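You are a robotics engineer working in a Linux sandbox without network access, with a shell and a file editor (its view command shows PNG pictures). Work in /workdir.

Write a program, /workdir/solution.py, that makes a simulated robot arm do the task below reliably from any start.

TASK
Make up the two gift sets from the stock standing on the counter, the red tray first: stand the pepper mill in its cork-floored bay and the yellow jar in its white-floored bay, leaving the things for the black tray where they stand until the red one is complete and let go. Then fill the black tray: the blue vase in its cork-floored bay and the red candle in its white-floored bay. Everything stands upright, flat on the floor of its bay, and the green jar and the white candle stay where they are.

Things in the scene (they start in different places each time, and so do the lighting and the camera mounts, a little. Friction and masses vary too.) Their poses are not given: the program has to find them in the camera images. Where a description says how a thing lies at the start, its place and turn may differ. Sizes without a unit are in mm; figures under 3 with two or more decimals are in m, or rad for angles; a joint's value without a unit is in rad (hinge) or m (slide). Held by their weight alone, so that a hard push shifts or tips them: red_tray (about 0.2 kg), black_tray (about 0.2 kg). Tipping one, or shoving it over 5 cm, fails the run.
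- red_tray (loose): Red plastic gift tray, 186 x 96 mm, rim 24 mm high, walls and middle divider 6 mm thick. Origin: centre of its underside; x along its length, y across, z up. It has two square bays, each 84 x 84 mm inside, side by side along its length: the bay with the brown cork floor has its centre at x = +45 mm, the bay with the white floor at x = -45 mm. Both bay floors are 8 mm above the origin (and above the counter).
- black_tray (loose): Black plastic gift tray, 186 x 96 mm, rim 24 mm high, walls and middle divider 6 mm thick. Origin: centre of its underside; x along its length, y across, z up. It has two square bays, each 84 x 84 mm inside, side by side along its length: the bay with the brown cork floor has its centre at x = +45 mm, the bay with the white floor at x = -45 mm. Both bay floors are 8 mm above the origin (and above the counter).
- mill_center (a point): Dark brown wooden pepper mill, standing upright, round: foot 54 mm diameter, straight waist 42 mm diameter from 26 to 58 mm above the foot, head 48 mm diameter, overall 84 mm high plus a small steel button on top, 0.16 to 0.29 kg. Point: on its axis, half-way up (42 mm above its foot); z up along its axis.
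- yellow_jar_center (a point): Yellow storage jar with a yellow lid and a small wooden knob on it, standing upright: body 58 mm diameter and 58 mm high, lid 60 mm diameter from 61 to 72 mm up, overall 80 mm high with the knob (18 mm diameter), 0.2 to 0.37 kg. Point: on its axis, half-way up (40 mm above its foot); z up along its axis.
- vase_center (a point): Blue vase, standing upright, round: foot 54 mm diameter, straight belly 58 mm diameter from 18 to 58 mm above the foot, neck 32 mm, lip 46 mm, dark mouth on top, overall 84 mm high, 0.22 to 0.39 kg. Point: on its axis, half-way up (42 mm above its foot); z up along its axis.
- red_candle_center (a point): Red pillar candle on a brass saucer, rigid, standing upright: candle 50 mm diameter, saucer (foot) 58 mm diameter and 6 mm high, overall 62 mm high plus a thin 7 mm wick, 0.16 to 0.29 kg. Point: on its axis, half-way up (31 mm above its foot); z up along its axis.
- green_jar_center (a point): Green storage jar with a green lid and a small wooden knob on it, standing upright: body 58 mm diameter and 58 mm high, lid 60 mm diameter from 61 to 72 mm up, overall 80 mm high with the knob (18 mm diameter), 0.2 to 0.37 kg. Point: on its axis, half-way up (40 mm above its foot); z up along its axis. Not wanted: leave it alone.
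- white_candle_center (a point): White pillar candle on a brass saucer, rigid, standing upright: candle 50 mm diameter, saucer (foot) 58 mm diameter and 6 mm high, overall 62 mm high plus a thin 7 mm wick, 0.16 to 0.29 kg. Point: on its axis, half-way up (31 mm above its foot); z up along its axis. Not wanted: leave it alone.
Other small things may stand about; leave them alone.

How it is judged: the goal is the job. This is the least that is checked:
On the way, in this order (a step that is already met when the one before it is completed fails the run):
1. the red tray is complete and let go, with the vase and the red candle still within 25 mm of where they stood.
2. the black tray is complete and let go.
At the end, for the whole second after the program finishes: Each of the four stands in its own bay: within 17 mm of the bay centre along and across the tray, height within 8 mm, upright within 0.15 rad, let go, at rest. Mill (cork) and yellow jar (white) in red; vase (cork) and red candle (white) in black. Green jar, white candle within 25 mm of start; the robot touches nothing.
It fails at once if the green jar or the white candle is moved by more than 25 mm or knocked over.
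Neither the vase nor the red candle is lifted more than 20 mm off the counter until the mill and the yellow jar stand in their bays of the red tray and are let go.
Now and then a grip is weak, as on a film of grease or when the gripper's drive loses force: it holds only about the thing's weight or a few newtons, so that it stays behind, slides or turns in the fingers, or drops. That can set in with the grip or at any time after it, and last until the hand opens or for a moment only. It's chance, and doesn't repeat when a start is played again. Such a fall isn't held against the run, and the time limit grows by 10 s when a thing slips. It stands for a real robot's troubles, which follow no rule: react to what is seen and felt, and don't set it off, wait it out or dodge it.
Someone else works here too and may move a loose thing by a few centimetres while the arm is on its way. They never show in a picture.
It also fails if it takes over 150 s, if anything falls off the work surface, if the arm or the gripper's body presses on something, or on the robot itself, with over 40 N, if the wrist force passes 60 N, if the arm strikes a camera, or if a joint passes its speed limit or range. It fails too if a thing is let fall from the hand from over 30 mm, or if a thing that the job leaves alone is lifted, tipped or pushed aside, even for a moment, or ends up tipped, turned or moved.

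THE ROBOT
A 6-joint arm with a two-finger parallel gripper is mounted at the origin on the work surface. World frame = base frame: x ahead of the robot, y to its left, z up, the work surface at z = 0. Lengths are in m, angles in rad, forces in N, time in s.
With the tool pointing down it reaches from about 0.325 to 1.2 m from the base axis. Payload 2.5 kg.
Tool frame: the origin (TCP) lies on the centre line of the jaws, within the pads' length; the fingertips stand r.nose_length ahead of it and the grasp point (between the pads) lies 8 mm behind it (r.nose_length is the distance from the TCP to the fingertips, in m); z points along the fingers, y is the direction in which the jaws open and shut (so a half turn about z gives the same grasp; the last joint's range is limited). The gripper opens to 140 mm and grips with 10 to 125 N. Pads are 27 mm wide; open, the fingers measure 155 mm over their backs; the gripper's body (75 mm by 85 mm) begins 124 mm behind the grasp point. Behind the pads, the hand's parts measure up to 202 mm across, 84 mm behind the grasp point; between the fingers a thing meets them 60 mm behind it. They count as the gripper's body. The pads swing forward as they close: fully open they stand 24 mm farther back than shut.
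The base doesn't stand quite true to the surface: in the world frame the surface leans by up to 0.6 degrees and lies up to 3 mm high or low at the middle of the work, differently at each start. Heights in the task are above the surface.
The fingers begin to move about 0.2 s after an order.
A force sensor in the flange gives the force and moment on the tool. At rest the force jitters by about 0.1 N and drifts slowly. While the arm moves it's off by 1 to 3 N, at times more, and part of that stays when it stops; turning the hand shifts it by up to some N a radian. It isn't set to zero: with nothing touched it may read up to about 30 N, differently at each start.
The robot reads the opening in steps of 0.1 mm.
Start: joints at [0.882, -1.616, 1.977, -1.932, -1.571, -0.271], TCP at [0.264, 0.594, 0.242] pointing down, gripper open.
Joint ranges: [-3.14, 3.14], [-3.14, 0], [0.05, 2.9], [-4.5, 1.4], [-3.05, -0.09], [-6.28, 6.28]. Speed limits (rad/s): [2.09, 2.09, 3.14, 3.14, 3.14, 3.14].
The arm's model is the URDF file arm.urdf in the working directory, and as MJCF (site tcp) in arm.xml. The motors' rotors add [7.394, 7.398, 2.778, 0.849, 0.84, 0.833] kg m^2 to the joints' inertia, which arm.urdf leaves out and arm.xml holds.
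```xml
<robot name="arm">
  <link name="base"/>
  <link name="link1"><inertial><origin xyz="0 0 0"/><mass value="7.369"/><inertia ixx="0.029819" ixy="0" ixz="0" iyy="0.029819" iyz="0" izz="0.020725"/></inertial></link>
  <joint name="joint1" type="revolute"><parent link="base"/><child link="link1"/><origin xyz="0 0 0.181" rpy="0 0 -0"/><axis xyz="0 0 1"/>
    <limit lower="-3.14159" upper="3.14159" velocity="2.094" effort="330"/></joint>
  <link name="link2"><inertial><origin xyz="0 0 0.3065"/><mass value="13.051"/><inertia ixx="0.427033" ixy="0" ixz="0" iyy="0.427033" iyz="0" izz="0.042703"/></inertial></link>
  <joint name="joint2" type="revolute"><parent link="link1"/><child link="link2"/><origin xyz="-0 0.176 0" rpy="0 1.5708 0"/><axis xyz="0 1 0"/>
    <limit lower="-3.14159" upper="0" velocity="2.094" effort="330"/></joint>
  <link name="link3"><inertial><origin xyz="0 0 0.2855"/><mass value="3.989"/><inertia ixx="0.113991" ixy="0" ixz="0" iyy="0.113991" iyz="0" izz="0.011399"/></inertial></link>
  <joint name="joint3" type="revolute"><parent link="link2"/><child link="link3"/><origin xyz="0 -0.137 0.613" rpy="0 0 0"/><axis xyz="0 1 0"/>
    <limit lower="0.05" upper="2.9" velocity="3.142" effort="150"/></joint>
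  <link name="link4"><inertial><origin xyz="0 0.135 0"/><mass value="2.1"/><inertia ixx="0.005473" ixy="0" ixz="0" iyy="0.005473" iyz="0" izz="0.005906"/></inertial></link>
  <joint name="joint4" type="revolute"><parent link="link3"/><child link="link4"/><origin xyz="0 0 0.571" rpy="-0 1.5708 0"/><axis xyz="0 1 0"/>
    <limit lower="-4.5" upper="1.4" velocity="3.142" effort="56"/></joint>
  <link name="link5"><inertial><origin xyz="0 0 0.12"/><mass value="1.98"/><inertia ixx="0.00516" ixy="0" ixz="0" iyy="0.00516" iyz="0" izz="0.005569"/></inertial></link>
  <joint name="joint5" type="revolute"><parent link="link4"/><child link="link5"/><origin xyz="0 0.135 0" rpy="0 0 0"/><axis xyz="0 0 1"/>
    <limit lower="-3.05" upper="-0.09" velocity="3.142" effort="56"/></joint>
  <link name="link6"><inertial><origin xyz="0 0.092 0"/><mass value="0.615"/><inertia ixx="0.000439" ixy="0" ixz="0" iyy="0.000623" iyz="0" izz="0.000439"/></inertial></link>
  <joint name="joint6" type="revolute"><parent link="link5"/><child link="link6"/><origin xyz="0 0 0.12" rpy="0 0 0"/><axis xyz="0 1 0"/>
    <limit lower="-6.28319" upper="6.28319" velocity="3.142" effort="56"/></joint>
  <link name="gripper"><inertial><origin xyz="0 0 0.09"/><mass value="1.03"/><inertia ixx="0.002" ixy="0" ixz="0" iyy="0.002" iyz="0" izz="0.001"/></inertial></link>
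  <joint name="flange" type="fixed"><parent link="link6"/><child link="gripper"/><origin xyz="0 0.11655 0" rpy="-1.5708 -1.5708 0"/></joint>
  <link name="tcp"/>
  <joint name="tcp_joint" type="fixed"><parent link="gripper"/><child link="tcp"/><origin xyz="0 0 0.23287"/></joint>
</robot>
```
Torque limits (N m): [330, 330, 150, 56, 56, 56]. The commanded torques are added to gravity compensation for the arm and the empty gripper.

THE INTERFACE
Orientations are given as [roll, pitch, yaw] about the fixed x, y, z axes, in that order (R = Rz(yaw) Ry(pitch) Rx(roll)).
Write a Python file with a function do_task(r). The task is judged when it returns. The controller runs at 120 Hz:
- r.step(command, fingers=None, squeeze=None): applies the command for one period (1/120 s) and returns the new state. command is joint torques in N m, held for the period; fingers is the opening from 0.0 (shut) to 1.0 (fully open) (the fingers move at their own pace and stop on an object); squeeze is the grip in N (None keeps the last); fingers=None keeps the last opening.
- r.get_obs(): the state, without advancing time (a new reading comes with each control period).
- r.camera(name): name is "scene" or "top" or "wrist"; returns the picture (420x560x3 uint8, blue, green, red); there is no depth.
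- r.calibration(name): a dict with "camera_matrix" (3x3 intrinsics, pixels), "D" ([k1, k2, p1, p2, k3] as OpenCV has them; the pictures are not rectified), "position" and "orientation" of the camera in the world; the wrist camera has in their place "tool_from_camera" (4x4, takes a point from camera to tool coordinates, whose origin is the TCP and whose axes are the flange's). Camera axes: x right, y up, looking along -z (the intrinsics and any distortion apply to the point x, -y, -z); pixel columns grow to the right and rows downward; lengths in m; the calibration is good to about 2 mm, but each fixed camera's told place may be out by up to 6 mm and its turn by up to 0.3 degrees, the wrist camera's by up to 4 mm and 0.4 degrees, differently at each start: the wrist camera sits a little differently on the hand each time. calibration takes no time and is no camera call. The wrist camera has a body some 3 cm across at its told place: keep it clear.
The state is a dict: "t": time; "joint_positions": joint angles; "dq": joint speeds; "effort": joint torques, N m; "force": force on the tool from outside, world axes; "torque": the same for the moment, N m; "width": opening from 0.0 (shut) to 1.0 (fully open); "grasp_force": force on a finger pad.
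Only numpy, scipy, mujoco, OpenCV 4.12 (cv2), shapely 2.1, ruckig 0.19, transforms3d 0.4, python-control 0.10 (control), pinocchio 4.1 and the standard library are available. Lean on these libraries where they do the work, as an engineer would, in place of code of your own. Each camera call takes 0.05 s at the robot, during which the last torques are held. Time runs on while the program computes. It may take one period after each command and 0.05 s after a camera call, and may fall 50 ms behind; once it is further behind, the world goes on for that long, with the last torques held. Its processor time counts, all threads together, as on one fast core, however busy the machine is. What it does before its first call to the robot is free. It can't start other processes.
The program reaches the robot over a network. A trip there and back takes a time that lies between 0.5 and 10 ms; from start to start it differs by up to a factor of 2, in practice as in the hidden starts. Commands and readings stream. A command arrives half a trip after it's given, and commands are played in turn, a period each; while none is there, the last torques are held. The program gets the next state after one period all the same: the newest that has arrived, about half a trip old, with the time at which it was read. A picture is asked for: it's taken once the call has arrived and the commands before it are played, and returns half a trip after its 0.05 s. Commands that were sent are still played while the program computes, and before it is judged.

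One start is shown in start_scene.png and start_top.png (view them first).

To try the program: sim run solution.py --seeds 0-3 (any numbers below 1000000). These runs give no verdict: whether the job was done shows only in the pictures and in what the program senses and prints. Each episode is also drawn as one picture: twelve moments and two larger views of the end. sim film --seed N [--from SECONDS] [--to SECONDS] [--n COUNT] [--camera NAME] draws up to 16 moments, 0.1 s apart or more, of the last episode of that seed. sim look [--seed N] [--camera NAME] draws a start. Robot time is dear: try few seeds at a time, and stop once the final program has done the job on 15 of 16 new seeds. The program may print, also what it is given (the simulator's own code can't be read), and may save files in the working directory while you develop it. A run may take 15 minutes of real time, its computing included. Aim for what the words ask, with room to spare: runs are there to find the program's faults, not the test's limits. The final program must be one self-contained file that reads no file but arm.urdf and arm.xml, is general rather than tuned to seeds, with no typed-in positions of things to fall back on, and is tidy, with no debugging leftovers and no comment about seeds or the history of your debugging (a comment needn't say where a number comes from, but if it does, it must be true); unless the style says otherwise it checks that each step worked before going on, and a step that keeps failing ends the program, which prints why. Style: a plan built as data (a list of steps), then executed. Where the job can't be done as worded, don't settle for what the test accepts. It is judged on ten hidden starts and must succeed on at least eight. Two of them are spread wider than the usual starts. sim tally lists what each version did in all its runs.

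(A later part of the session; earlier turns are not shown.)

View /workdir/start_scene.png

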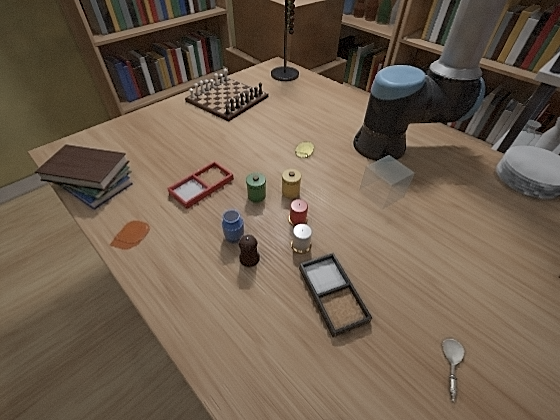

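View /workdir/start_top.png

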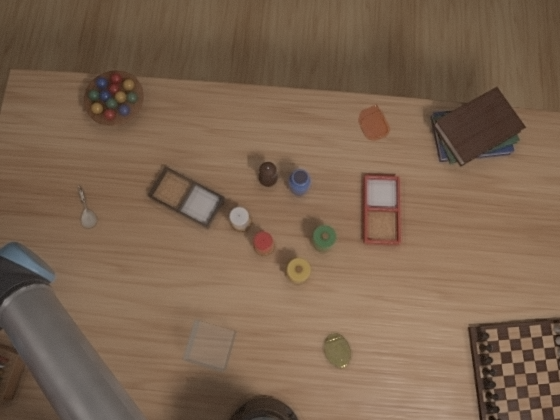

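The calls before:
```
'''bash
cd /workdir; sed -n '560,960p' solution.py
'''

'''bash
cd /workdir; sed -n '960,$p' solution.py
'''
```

```text
            sunk = self.counter(item.xy) - apply(pose, np.vstack(item.solids))[:, 2].min()
            score = sum(patch.score(pose) for patch in patches) * (0.7 if sunk > 0.006 else 1.0)
            fits.append((score, pose, [patch.quality(pose) for patch in patches]))
        item.pose = start
        return max(fits, key=lambda fit: fit[0])[1:]

    def find_posture(self, views, item):
        """Find an item that may stand, lean or lie, from several wrist views; False if it isn't there."""
        self.stand(item, frame(apply(item.pose, UP * item.height / 2)))
        pose, qualities = self.best_posture(views, item, Patch, (0.0,), 1)
        if np.median([q.mark for q in qualities]) < 0.5:
            pose, qualities = self.best_posture(views, item, SidePatch, (0.6, 1.15, np.pi / 2), 12)
            if np.median([q.mark for q in qualities]) < 0.4:
                return False
        item.pose = pose
        if tilt_of(pose) < 0.14:
            self.stand(item, frame(apply(pose, UP * 0.8 * item.height)))
        return True

    def calibrate(self, sightings):
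        """Adjust the wrist camera's mount and the counter's plane so that all (view, thing, pose) agree."""
        things = list(dict.fromkeys(thing for _, thing, _ in sightings))
        marks = {t: box((-0.07, 0.07), (0,), (0.018,)) if t.is_tray else UP[None] * 0.85 * t.height for t in things}
        pixels = [view.project(apply(pose, marks[thing])) for view, thing, pose in sightings]
        spread = np.array([0.002] * 3 + [0.004] * 3 + [0.002, 0.006, 0.006])
        start = np.array([[*t.xy, yaw_of(t.pose)] for t in things])
        told = self.mount

        def residuals(x):
            self.breathe()
            change = x[:9] * spread
            self.mount, self.plane = told @ frame(change[:3], turn(*change[3:6])), change[6:]
            for thing, (px, py, yaw) in zip(things, start + x[9:].reshape(-1, 3) / 100):
                thing.pose = frame([px, py, self.counter(np.array([px, py]))], turn(z=yaw))
            errors = []
            for (view, thing, _), seen in zip(sightings, pixels):
                view.place(view.tool @ self.mount)
                error = (view.project(apply(thing.pose, marks[thing])) - seen).ravel()
                errors.append(1.6 * error / (1 + error @ error / 4) ** 0.45)
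            return np.concatenate(errors + [x[:9], 0.01 * x[9:]])

        x = least_squares(residuals, np.zeros(9 + start.size), max_nfev=12).x
        res = residuals(x)
        for thing in self.things.values():
            self.stand(thing, thing.pose)


# ---------------------------------------------------------------- the arm

class Arm:
    """Computed-torque control along straight tool paths."""

    BANDWIDTH = 15.0
    JOINT_SPEED = np.array([1.2, 1.2, 1.6, 1.6, 1.6, 2.0])
    JOINT_ACCELERATION = 4.0
    SQUEEZE = 50.0

    def __init__(self, robot, keep_clear):
        self.robot, self.keep_clear = robot, np.array(keep_clear)
        self.model = pin.buildModelFromUrdf("arm.urdf")
        self.model.gravity.setZero()
        self.model.armature[:] = [7.394, 7.398, 2.778, 0.849, 0.84, 0.833]
        self.data = self.model.createData()
        self.tcp = self.model.getFrameId("tcp")
        self.state = robot.get_obs()
        self.q_set = np.array(self.state["joint_positions"])
        self.force = np.array(self.state["force"])
        self.integral = np.zeros(6)
        self.opening = STROKE
        self.path = None            # joint angles as a spline of the progress from 0 to 1
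        self.timing, self.began = None, 0.0
        self.clock, self.behind = time.process_time(), 0.0

    @property
    def time(self):
        return self.state["t"]

    @property
    def width(self):
        return self.state["width"] * STROKE

    @property
    def pose(self):
        return self.forward(np.array(self.state["joint_positions"]))

    def forward(self, q):
        pin.framesForwardKinematics(self.model, self.data, q)
        return self.data.oMf[self.tcp].homogeneous.copy()

    def inverse(self, pose, q):
        for _ in range(15):
            now = self.forward(q)
            error = np.r_[pose[:3, 3] - now[:3, 3], pin.log3(pose[:3, :3] @ now[:3, :3].T)]
            if np.abs(error).max() < 1e-9:
                break
            jacobian = pin.computeFrameJacobian(self.model, self.data, q, self.tcp, pin.LOCAL_WORLD_ALIGNED)
            q = q + np.linalg.solve(jacobian, error)
        else:
            raise Retry("the place is out of reach")
        if (q < self.model.lowerPositionLimit + 0.05).any() or (q > self.model.upperPositionLimit - 0.05).any():
            raise Retry("a joint would leave its range")
        joints = np.array([joint.translation for joint in self.data.oMi])
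        if np.linalg.norm(joints[:, None] - self.keep_clear, axis=2).min() < 0.11:
            raise Retry("the arm would come too near a camera")
        return q

    def progress(self):
        return [value[0] for value in self.timing.at_time(min(self.time - self.began, self.timing.duration))]

    def tick(self):
        """One control period."""
        dq_set = ddq_set = np.zeros(6)
        if self.path is not None:
            s, ds, dds = self.progress()
            self.q_set, slope = self.path(s), self.path(s, 1)
            dq_set, ddq_set = slope * ds, slope * dds + self.path(s, 2) * ds * ds
            if self.time - self.began >= self.timing.duration:
                self.path = None
        q, dq, w = np.array(self.state["joint_positions"]), np.array(self.state["dq"]), self.BANDWIDTH
        self.integral += (self.q_set - q) * DT
        ddq = ddq_set + w * w * (self.q_set - q) + 1.8 * w * (dq_set - dq) + 0.2 * w ** 3 * self.integral
        torque = pin.rnea(self.model, self.data, q, dq_set, ddq) + 0.72 * self.model.armature * dq_set
        self.behind = np.clip(self.behind + time.process_time() - self.clock - DT, 0.0, 0.05)
        self.state = self.robot.step(np.clip(torque, -self.model.effortLimit, self.model.effortLimit),
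                                     fingers=self.opening / STROKE, squeeze=self.SQUEEZE)
        self.clock = time.process_time()
        self.force = self.force + 0.4 * (self.state["force"] - self.force)

    def breathe(self):
        """Keep the controller running during a long computation."""
        while self.behind + time.process_time() - self.clock > 0.7 * DT:
            self.tick()

    def wait(self, seconds):
        until = self.time + seconds
        while self.time < until:
            self.tick()

    def retime(self, request):
        self.timing, self.began = ruckig.Trajectory(1), self.time
        ruckig.Ruckig(1).calculate(request, self.timing)

    def move(self, goal, speed=0.45, acceleration=1.2, watch=None):
        """Go straight to the goal. If watch() has something to report, stop short and return that."""
        start = self.forward(self.q_set)
        shift, relative = goal[:3, 3] - start[:3, 3], goal[:3, :3] @ start[:3, :3].T
        spin = np.arctan2(relative[1, 0] - relative[0, 1], relative[0, 0] + relative[1, 1])
        if abs(self.q_set[5] - spin) > 4.5 and abs(spin) > 1.0:
            spin -= np.sign(spin) * 2 * np.pi
        lean = pin.log3(turn(z=-spin) @ relative)
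        knots, angles = np.linspace(0, 1, 17), [self.q_set]
        for s in knots[1:]:
            pose = frame(start[:3, 3] + s * shift, turn(z=s * spin) @ turn(*s * lean) @ start[:3, :3])
            angles.append(self.inverse(pose, angles[-1]))
            self.breathe()
        path = CubicSpline(knots, angles)
        slope, length = np.abs(path(knots, 1)).max(axis=0) + 1e-4, np.linalg.norm(shift) + 1e-4
        request = ruckig.InputParameter(1)
        request.target_position = [1.0]
        request.max_velocity = [min(speed / length, (self.JOINT_SPEED / slope).min())]
        request.max_acceleration = [min(acceleration / length, self.JOINT_ACCELERATION / slope.max())]
        request.max_jerk = [8 * request.max_acceleration[0]]
        self.retime(request)
        self.path, report = path, None
        while self.path is not None:
            self.tick()
            if watch and not report and (report := watch()) and self.path is not None:
                request.current_position, request.current_velocity, request.current_acceleration = (
                    [value] for value in self.progress())
                request.control_interface = ruckig.ControlInterface.Velocity
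                request.max_acceleration = [min(2.0 / length, 2 * self.JOINT_ACCELERATION / slope.max())]
                request.max_jerk = [25 * request.max_acceleration[0]]
                self.retime(request)
        return report

    def shift(self, offset, **how):
        return self.move(frame(offset) @ self.forward(self.q_set), **how)

    def touch(self, limit):
        """A watch that reports when the force on the hand has changed by more than limit."""
        rest = self.force
        return lambda: "the hand met something" if np.linalg.norm(self.force - rest) > limit else None

    def relax(self):
        """Stop pressing on whatever the hand has met."""
        self.move(self.pose, speed=0.03)

    def fingers(self, opening):
        """Set the opening and wait until the fingers stand still."""
        self.opening = opening
        self.wait(0.3)
        for _ in range(25):
            before = self.width
            self.wait(0.08)
            if abs(self.width - before) < 0.00025:
                break


# ---------------------------------------------------------------- grasps and routes

GRIP_HEIGHT = 0.050      # where the pads' centre line crosses the thing's axis
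TIP_DEPTH = 0.020        # how far the fingertips reach beyond that point
CARRY_HEIGHT = 0.039     # a carried foot above the counter: just over the rims, so that a fall is short
HOP_HEIGHT = 0.112       # the same where it has to pass over other things
HOVER_HEIGHT = 0.135     # the empty hand's TCP above the counter
FINGER_GAP = 0.009       # room between each pad and the thing, with the hand open
MAX_LEAN = 0.5


class Planner:
    """Chooses how to hold a thing and which way to take it."""

    def __init__(self, world, nose):
        self.world, self.nose = world, nose
        self.free_side = None

    def mind_shoulder(self):
        """The shoulder swings low over the counter. If clutter stands in its way, the wrist has to stay
        on one side of a vertical plane, and the hand leans to reach what is beyond it."""
        angles = np.arange(-0.3, -1.5, -0.01)
        gaps = shapely.distance(self.world.clutter, shapely.points(SHOULDER_OFFSET * heading(angles + np.pi / 2).T))
        if not gaps.min() < 0.05:
            return
        angle = angles[gaps < gaps.min() + 0.005].max()
        self.free_side = heading(angle + np.pi / 2)
        bays = [tray.bay(floor) for tray in self.world.trays for floor in BAYS]
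        if max(map(self.overreach, bays)) > 1.3 * np.sin(MAX_LEAN):
            self.free_side = None

    def overreach(self, xy):
        """The sine of the least lean that brings the hand to xy."""
        return 0.0 if self.free_side is None else max(WRIST_OFFSET - self.free_side @ xy[:2], 0.0) / WRIST_TO_TCP

    def looking(self, xy, yaw):
        """The rotation for the empty hand at xy."""
        lean = min(self.overreach(xy), 0.62)
        x, y = self.free_side * np.arcsin(lean) if lean else (0.0, 0.0)
        return turn(x=-y, y=x) @ pointing_down(yaw)

    def hand_on(self, item, pose, rotation):
        """The tool's pose when it holds the item standing or lying at pose."""
        ahead = TIP_DEPTH - self.nose + pad_setback(item.grip)
        return frame(apply(pose, UP * GRIP_HEIGHT) + ahead * rotation[:, 2], rotation)

    def room(self, item, tool, width):
        """The gap between the hand and the nearest other thing; rims below the fingertips count less."""
        points = apply(tool, hand_points(width, self.nose))
        gaps = [0.1]
        for other in self.world.others(item):
            above = points[:, 2] - other.pose[2, 3] - other.height
            if (above < 0.007).any():
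                gaps.append(shadow(points[above < 0.007]).distance(other.outline())
                            + 0.014 * (other.is_tray and above.min() > 0))
        return min(gaps)

    def opening(self, item, tool):
        """How far to open the hand around the item."""
        roomy = self.room(item, tool, item.grip + 2 * FINGER_GAP) > 0.005
        return item.grip + 2 * (FINGER_GAP if roomy else 0.005)

    def route(self, item, rotation, start, goal):
        """The safest way to carry the item, as (cost, [(xy, must pass over things), ...]).

        It keeps beside the standing things and off the rims, so that the item would land on bare counter.
        """
        world, ends = self.world, shapely.multipoints([start, goal])
        hand = apply(self.hand_on(item, frame(UP * 0.015), rotation), hand_points(item.grip, self.nose))
        load = shapely.get_coordinates(shadow(np.vstack([hand[hand[:, 2] < 0.1], lathe((0, 2000 * item.radius))])))
        blocked, tight = [world.clutter.buffer(0.06, 1).difference(ends.buffer(0.04))], []
        for other in world.items:
            if other is not item:
                touching = shadow(shapely.get_coordinates(other.outline())[:, None] - load)
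                blocked.append(touching.buffer(min(0.010, touching.distance(ends) - 0.001), 2))
                tight.append(touching.buffer(0.022, 2))
        rims = shapely.union_all([tray.outline().buffer(item.radius + 0.003, 2) for tray in world.trays])
        blocked, tight = shapely.union_all(blocked), shapely.union_all(tight)
        shapely.prepare([blocked, tight, rims])
        world.breathe()

        ring = heading(np.linspace(0, 2 * np.pi, 12, endpoint=False)).T
        corners = [shapely.get_coordinates(zone.buffer(0.008, 1).simplify(0.012)) for zone in (tight, rims)]
        nodes = np.vstack(corners + [start + 0.09 * ring, start + 0.17 * ring, goal + 0.1 * ring])
        overreach = np.array([self.overreach(xy) for xy in nodes])
        nodes = nodes[shapely.intersects_xy(world.work_area().difference(blocked).difference(rims), *nodes.T)
                      & (np.hypot(*nodes.T) > 0.34) & (overreach <= max(map(self.overreach, (start, goal))))]
        nodes = np.vstack([start, goal, nodes])
        i, j = np.triu_indices(len(nodes), 1)
        hop = shapely.intersects(blocked, shapely.linestrings(np.stack([nodes[i], nodes[j]], axis=1)))
        samples = nodes[i] + np.linspace(0.025, 0.975, 20)[:, None, None] * (nodes[j] - nodes[i])
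        rate = 1.0 + 3.0 * hop
        for zone, penalty in ((rims, 5.0), (tight, 2.0)):
            world.breathe()
            rate = rate + penalty * shapely.intersects_xy(zone, samples[..., 0], samples[..., 1]).mean(axis=0)
        costs, hops = np.zeros((2, len(nodes), len(nodes)))
        costs[i, j] = 0.12 + 1.0 * hop + rate * np.linalg.norm(nodes[i] - nodes[j], axis=1)
        hops[i, j] = hops[j, i] = hop
        total, towards = dijkstra(costs, directed=False, indices=1, return_predecessors=True)
        legs, at = [], 0
        while at != 1:
            legs.append((nodes[towards[at]], bool(hops[at, towards[at]])))
            at = towards[at]
        return total[0], legs

    def grasp(self, item, tray, floor):
        """The tool's rotation for the whole transfer: room at both ends and a good route between."""
        goal = tray.bay(floor)
        overreach = max(self.overreach(goal), self.overreach(item.xy))
        # The camera sits on the tool's +x side, which should face the tray.
        ahead = (tray.xy - goal[:2]) / 0.045 + 0.6 * heading(np.arctan2(*(goal[:2] - item.xy)[::-1]))
        ahead = -self.free_side if overreach else ahead / np.linalg.norm(ahead)
        options = []
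        for yaw in np.radians(np.arange(0, 360, 10)):
            if (facing := ahead @ heading(yaw)) > 0:
                self.world.breathe()
                lean = np.arcsin(min(overreach / facing, np.sin(MAX_LEAN)))
                short = overreach - facing * np.sin(lean)
                rotation = pointing_down(yaw, lean)
                room = np.array([self.room(item, self.hand_on(item, pose, rotation), item.grip + 2 * FINGER_GAP)
                                 for pose in (item.pose, frame(goal))])
                cost = 8 * np.exp(-room / 0.005).sum() + lean + 15 * min(short, 0.1) - 0.1 * facing
                options.append((cost, rotation))
        options.sort(key=lambda option: option[0])
        options = [option for option in options[:8] if option[0] < options[0][0] + 1.5]
        return min(options, key=lambda option: option[0] + self.route(item, option[1], item.xy, goal[:2])[0])[1]

    def rescue(self, item):
        """The tool's pose for taking hold of an item that leans or lies."""
        azimuth, tilt = np.arctan2(item.pose[1, 2], item.pose[0, 2]), tilt_of(item.pose)
        options = []
        for pitch in np.linspace(np.clip(tilt - 1.2, 0.0, 0.75), min(tilt, 0.75), 5):
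            tool = self.hand_on(item, item.pose, pointing_down(azimuth, -pitch))
            if np.linalg.norm(apply(tool, -UP * WRIST_TO_TCP)[:2]) < 0.32:
                continue
            for back in (0.0, 0.007, 0.014):
                raised = tool @ frame(-UP * back)
                points = apply(raised, hand_points(item.grip, self.nose))
                if points[:, 2].min() > self.world.counter(item.xy) + 0.007:
                    room = self.room(item, raised, item.grip + 2 * FINGER_GAP)
                    options.append((min(room, 0.012) - 0.3 * back + 0.005 * pitch, raised))
            self.world.breathe()
        if not options:
            raise Retry(f"the {item.name} lies where the fingers can't get at it")
        return max(options, key=lambda option: option[0])[1]

    def free_place(self, item, rotation, near):
        """The nearest spot of bare counter with room for the item and the hand."""
        taken = shapely.union_all([other.outline() for other in self.world.others(item)] + [self.world.clutter])
        free = self.world.work_area().difference(taken.buffer(item.radius + 0.04))
        grid = near[:2] + box(*[np.arange(-0.24, 0.25, 0.03)] * 2, (0,))[:, :2]
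        grid = grid[shapely.intersects_xy(free, *grid.T) & (np.hypot(*grid.T) > 0.42)]
        for xy in sorted(grid, key=lambda xy: np.linalg.norm(xy - near[:2])):
            self.world.breathe()
            if self.room(item, self.hand_on(item, frame([*xy, 0.0]), rotation), item.grip + 2 * FINGER_GAP) > 0.02:
                return xy
        return near[:2]

    def off_the_rims(self, item, xy):
        """The nearest place where the item's foot rests on no rim."""
        rims = shapely.union_all([tray.outline().buffer(item.radius + 0.004) for tray in self.world.trays])
        bays = shapely.multipoints([tray.bay(floor)[:2] for tray in self.world.trays for floor in BAYS])
        places = shapely.Point(xy).buffer(0.2).difference(rims).union(bays.buffer(0.006))
        return shapely.get_coordinates(shapely.shortest_line(places, shapely.Point(xy)))[0]


# ---------------------------------------------------------------- the job

class Grip:
    """A thing in the hand, and the watch that is kept on it."""

    def __init__(self, job, item):
        self.job, self.arm, self.item = job, job.arm, item
        self.width, self.pressure = self.arm.width, self.arm.state["grasp_force"]
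        self.in_hand = np.linalg.inv(self.arm.pose) @ item.pose
        self.in_hand[1, 3] = 0.0
        self.origin = item.xy
        view = job.wrist_view()
        item.pose = view.tool @ self.in_hand
        patch = job.world.patch(view, item, 0.015)
        pose = patch.candidates(item.pose)[0][1]
        for step in (4.0, 1.5):
            pose = refine([patch], pose, (0, 1, 2), self.arm.breathe, step)
        self.as_seen, self.mark = np.linalg.inv(view.tool) @ pose, patch.quality(pose).mark
        self.looked = self.arm.time

    def has_moved(self):
        """Whether the wrist camera sees the thing's top elsewhere in the hand than at first."""
        view = self.job.wrist_view()
        self.item.pose = view.tool @ self.as_seen
        patch = self.job.world.patch(view, self.item, 0.012)
        pose = refine([patch], self.item.pose, (0, 1, 2), self.arm.breathe, evaluations=30)
        self.looked = self.arm.time
        now, then = (apply(p, self.item.rings[0].mean(axis=0)) - view.pose[:3, 3] for p in (pose, self.item.pose))
        ray = then / np.linalg.norm(then)
        across, farther = np.linalg.norm(np.cross(now, ray)), (now - then) @ ray
        # Seen from straight above, a slide shows only as a change of size, which is the rougher measure.
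        from_above = np.hypot(*ray[:2]) < 0.3
        return across > 0.0022 or (from_above and farther > 0.007) or patch.quality(pose).mark < 0.5 * self.mark

    def gave_way(self):
        if abs(self.arm.width - self.width) > 0.0025 or self.arm.state["grasp_force"] < 0.5 * self.pressure:
            return f"the grip on the {self.item.name} gave way"
```

```text
            return f"the grip on the {self.item.name} gave way"
        return None

    def trouble(self, look=False):
        if felt := self.gave_way():
            return felt
        if (look or self.arm.time > self.looked + 0.15) and self.has_moved():
            return f"the {self.item.name} moved in the fingers"
        return None

    def foot(self):
        return apply(self.arm.forward(self.arm.q_set), self.in_hand[:3, 3])

    def move(self, foot, speed=0.16):
        """Bring the thing's foot to this point; returns what went wrong, if anything."""
        touch = self.arm.touch(12.0)
        goal = frame(foot - self.foot()) @ self.arm.forward(self.arm.q_set)
        return self.go(goal, speed, lambda: touch() or self.trouble())

    def go(self, goal, speed, watch):
        try:
            return self.arm.move(goal, speed, acceleration=0.5, watch=watch)
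        except Retry as why:
            return str(why)


class Job:
    TRIES = 7
    PLACED = 0.0135      # a thing this near the centre of a bay is between its walls

    def __init__(self, robot):
        self.robot = robot
        self.cameras = {name: robot.calibration(name) for name in ("top", "scene", "wrist")}
        self.arm = Arm(robot, [self.cameras[name]["position"] for name in ("top", "scene")])
        self.world = World(self.cameras["wrist"]["tool_from_camera"], self.arm.breathe)
        self.planner = Planner(self.world, robot.nose_length)
        self.things = self.world.things

    # -- looking

    def fixed_view(self, name):
        camera = self.cameras[name]
        pose = frame(camera["position"], Rotation.from_euler("xyz", camera["orientation"]).as_matrix())
        view = View(self.robot.camera(name), camera, pose)
        self.arm.tick()
        return view

    def wrist_view(self):
        tool, hand = self.arm.pose, hand_solids(self.arm.width, self.robot.nose_length)
        view = View(self.robot.camera("wrist"), self.cameras["wrist"], tool @ self.world.mount, tool, hand)
        self.arm.tick()
        return view

    def look(self, grip=None):
        """Update the standing things that the wrist camera sees; returns the view and those things."""
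        self.arm.wait(0.12)
        view = self.wrist_view()
        held = grip and grip.item
        if held:
            held.pose = view.tool @ grip.in_hand
        return view, [thing for thing in self.things.values()
                      if thing is not held and thing.upright and not thing.in_doubt and self.world.track(view, thing)]

    def rise(self):
        """Take the empty hand straight up from among the things."""
        here = self.arm.forward(self.arm.q_set)[:3, 3]
        below = self.world.counter(here) + HOVER_HEIGHT - here[2]
        if below > 0.008:
            self.arm.shift(UP * below, speed=0.15)

    def inspect(self, xy, yaw, height=0.16, offset=(0.025, 0.0)):
        """Look at xy with the hand standing back from it."""
        self.rise()
        xy = xy - turn(z=yaw)[:2, :2] @ offset
        xy = xy * max(1.0, 0.35 / np.linalg.norm(xy))
        self.arm.move(frame([*xy, self.world.counter(xy) + height], self.planner.looking(xy, yaw)))
        return self.look()

    def examine(self, item):
        """Find out where and how an item has come to rest."""
        item.in_doubt = True
        self.rise()
        self.arm.opening = STROKE
        yaw = yaw_of(self.arm.pose)
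        for _ in range(4):
            xy = apply(item.pose, UP * item.height / 2)[:2]
            views = [self.inspect(xy, yaw, 0.17, offset)[0] for offset in ((0.02, 0.0), (0.05, 0.08), (0.05, -0.08))]
            if not self.world.find_posture(views, item):
                yaw += np.pi / 2
            elif item.upright or np.linalg.norm(apply(item.pose, UP * item.height / 2)[:2] - xy) < 0.06:
                item.in_doubt = False
                return
        raise Retry(f"the {item.name} is not to be seen at rest")

    def in_bay(self, item, tray, floor):
        offset = apply(np.linalg.inv(tray.pose), item.pose[:3, 3])[:2] - [BAYS[floor], 0]
        return item.upright and np.abs(offset).max() < self.PLACED

    # -- handling

    def approach(self, item, rotation):
        """Come over a standing item, making sure on the way that it is still there; returns the grasp pose."""
        for height in (HOVER_HEIGHT + 0.01, HOVER_HEIGHT - 0.012):
            self.rise()
            xy, tool = item.xy, self.planner.hand_on(item, item.pose, rotation)
            self.arm.opening = self.planner.opening(item, tool)
            self.arm.move(frame([*tool[:2, 3], self.world.counter(xy) + height], rotation))
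            if item not in self.look()[1]:
                item.in_doubt = True
                raise Retry(f"the {item.name} is not where it was")
            if np.linalg.norm(item.xy - xy) > 0.007:
                raise Retry(f"the {item.name} has been moved")
        return self.planner.hand_on(item, item.pose, rotation)

    def take(self, item, tool):
        """Come straight down to the grasp pose and close the hand on the item."""
        arm = self.arm
        opening = arm.opening = self.planner.opening(item, tool)
        if self.planner.room(item, tool, opening) <= 0:
            raise Retry(f"there is no room for the fingers beside the {item.name}")
        arm.move(frame([*tool[:2, 3], arm.forward(arm.q_set)[2, 3]], tool[:3, :3]))
        if abs(arm.width - opening) > 0.002:
            arm.fingers(opening)
        if trouble := arm.move(tool, speed=0.055, watch=arm.touch(7.0)):
            item.in_doubt = True
            raise Retry(trouble)
        if item.upright:
            xy = item.xy
            self.world.track(self.wrist_view(), item)
            if np.linalg.norm(item.xy - xy) > 0.006:
                raise Retry(f"the {item.name} is not between the fingers")
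        arm.fingers(0.0)
        if abs(arm.width - item.grip) > 0.009:
            arm.fingers(opening)
            item.in_doubt = True
            raise Retry(f"the fingers did not close on the {item.name}")
        return Grip(self, item)

    def carry(self, grip, destination):
        """Bring the held item over destination(); returns what went wrong, if anything."""
        for _ in range(10):
            here, goal = grip.foot()[:2], destination()[:2]
            if np.linalg.norm(goal - here) < 0.003:
                return None
            _, legs = self.planner.route(grip.item, self.arm.pose[:3, :3], here, goal)
            xy, hop = legs[0] if np.linalg.norm(goal - here) > 0.012 else (goal, False)
            height = HOP_HEIGHT if hop else CARRY_HEIGHT
            for point, level in ((here, height), (xy, height), (xy, CARRY_HEIGHT)):
                foot = np.array([*point, self.world.counter(point) + level])
                if np.linalg.norm(foot - grip.foot()) > 0.002 and (trouble := grip.move(foot)):
                    return trouble
            self.look(grip)
        return "the place to put it keeps moving"

    def lower(self, grip, trouble):
        """Lower the held item until it is felt to stand; returns how much too high that was, None if never.

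        After trouble it may hang lower than thought, so it is first taken off any rim.
        """
        arm, item = self.arm, grip.item
        if arm.width < 0.5 * item.grip:
            return None
        if trouble:
            aside = self.planner.off_the_rims(item, grip.foot()[:2]) - grip.foot()[:2]
            if np.linalg.norm(aside) > 0.002 and grip.foot()[2] > self.world.counter(grip.foot()) + RIM:
                arm.shift(np.r_[aside, 0.006], speed=0.1, watch=arm.touch(7.0))
        support = self.world.support(item, grip.foot())
        met = None
        if not trouble:
            met = arm.shift(UP * (support + 0.010 - grip.foot()[2]), speed=0.04, watch=arm.touch(7.0))
            arm.wait(0.1)
        depth, speed = (0.004, 0.028) if trouble else (0.009, 0.02)
        met = met or arm.shift(UP * (support - depth - grip.foot()[2]), speed=speed, watch=arm.touch(5.0))
        arm.relax()
        return grip.foot()[2] - support if met else None

    def let_go(self, grip, trouble, miss):
        """Open the hand, rise, and see how the item stands."""
        item = grip.item
        self.world.stand(item, frame(grip.foot()))
        item.in_doubt = bool(trouble) or miss is None or abs(miss) > 0.008
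        if not item.in_doubt:
            self.world.correct_slope(grip.origin, item.xy, miss)
        self.arm.fingers(self.planner.opening(item, self.arm.pose))
        self.rise()
        if item.in_doubt or item not in self.look()[1]:
            self.examine(item)

    def deliver(self, grip, tray, floor):
        """Lift the item, take it to its bay and stand it there; returns what went wrong, if anything."""
        trouble = grip.move(grip.foot() + UP * 0.014, speed=0.05) or grip.trouble(look=True)
        for _ in range(2):
            trouble = trouble or self.carry(grip, lambda: tray.bay(floor))
            miss = self.lower(grip, trouble)
            if trouble or miss is None or miss < 0.010 or (trouble := grip.trouble(look=True)):
                break
            # Firmly held and yet stopped short: the foot has met a rim, so the tray is not where it was.
            trouble = grip.move(grip.foot() + UP * 0.045, speed=0.1)
            self.look(grip)
        else:
            trouble = f"the {grip.item.name} does not go into its bay"
            miss = self.lower(grip, trouble)
        self.let_go(grip, trouble, miss)
        return trouble

    def stand_up(self, item):
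        """Pick up an item that leans or lies, and stand it on free counter."""
        self.rise()
        held = self.planner.rescue(item)
        grip = self.take(item, held)
        centre = apply(item.pose, UP * GRIP_HEIGHT)
        foot = np.array([*centre[:2], self.world.counter(centre) + HOP_HEIGHT])
        raised = frame(foot + UP * GRIP_HEIGHT - centre) @ held
        # The hand ends up leaning sideways as seen from the base, where the arm has room for it.
        lean = np.arccos(np.clip(-grip.in_hand[2, 2], -1, 1))
        rotation = pointing_down(np.arctan2(centre[1], centre[0]) - np.pi / 2, lean)
        upright = frame(foot - rotation @ grip.in_hand[:3, 3], rotation)
        if trouble := grip.go(raised, 0.1, grip.gave_way) or grip.go(upright, 0.1, None):
            grip.go(held, 0.03, self.arm.touch(5.0))
            self.arm.fingers(self.planner.opening(item, held))
            item.in_doubt = True
            raise Retry(trouble)
        place = self.planner.free_place(item, rotation, foot)
        trouble = grip.go(frame([*place - foot[:2], 0.0]) @ upright, 0.16, grip.gave_way)
        self.let_go(grip, trouble, self.lower(grip, trouble))

    # -- the steps of the plan

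    def survey(self):
        """Find everything, and calibrate the wrist camera by seeing the same things from several sides."""
        world = self.world
        world.discover(self.fixed_view("top"), self.fixed_view("scene"))
        self.planner.mind_shoulder()
        first, second = sorted(world.trays, key=lambda tray: np.linalg.norm(tray.xy - self.arm.pose[:2, 3]))
        sightings = []

        def look_at(*where):
            view, seen = self.inspect(*where)
            sightings.extend((view, thing, thing.pose) for thing in seen)

        look_at(first.xy, np.pi / 2)
        look_at(world.middle, 0.0, 0.21)
        look_at(world.middle, -np.pi, 0.21)
        look_at(second.xy, -np.pi / 2)
        for thing in self.things.values():
            if all(seen is not thing for _, seen, _ in sightings):
                look_at(thing.xy, yaw_of(self.arm.pose))
        if not sightings:
            raise Retry("the wrist camera sees none of the things")
        world.calibrate(sightings)

    def fill(self, item, tray, floor):
        """Stand the item in its bay, unless it is there already."""
        item, tray = self.things[item], self.things[tray]
        if item.in_doubt:
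            self.examine(item)
        if not item.upright:
            self.stand_up(item)
        if not item.upright:
            raise Retry(f"the {item.name} could not be stood up")
        if self.in_bay(item, tray, floor):
            return
        grip = self.take(item, self.approach(item, self.planner.grasp(item, tray, floor)))
        trouble = self.deliver(grip, tray, floor)
        if not self.in_bay(item, tray, floor):
            raise Retry(trouble or f"the {item.name} did not come to stand in its bay")

    def check(self, tray, contents):
        """Look at a filled tray, and put right whatever is out of place."""
        self.arm.opening = STROKE
        _, seen = self.inspect(self.things[tray].xy, yaw_of(self.arm.pose))
        for item, floor in contents:
            self.things[item].in_doubt = self.things[item] not in seen
            self.fill(item, tray, floor)

    def run(self, plan):
        for step, *arguments in plan:
            for attempt in range(1, self.TRIES + 1):
                try:
                    step(self, *arguments)
                    break
                except Retry as why:
                    print(f"{self.arm.time:.1f} s, {step.__name__}, try {attempt}: {why}")
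                    if attempt == self.TRIES:
                        raise Failure(f"{step.__name__} {arguments} keeps failing: {why}") from why


RED_SET = [("pepper mill", "cork"), ("yellow jar", "white")]
BLACK_SET = [("blue vase", "cork"), ("red candle", "white")]

PLAN = [
    (Job.survey,),
    (Job.fill, "pepper mill", "red tray", "cork"),
    (Job.fill, "yellow jar", "red tray", "white"),
    (Job.check, "red tray", RED_SET),
    (Job.fill, "blue vase", "black tray", "cork"),
    (Job.fill, "red candle", "black tray", "white"),
    (Job.check, "black tray", BLACK_SET),
    (Job.check, "red tray", RED_SET),
]


def do_task(r):
    try:
        Job(r).run(PLAN)
        print("Both gift sets are made up.")
    except Failure as why:
        print(f"Stopped: {why}")
```

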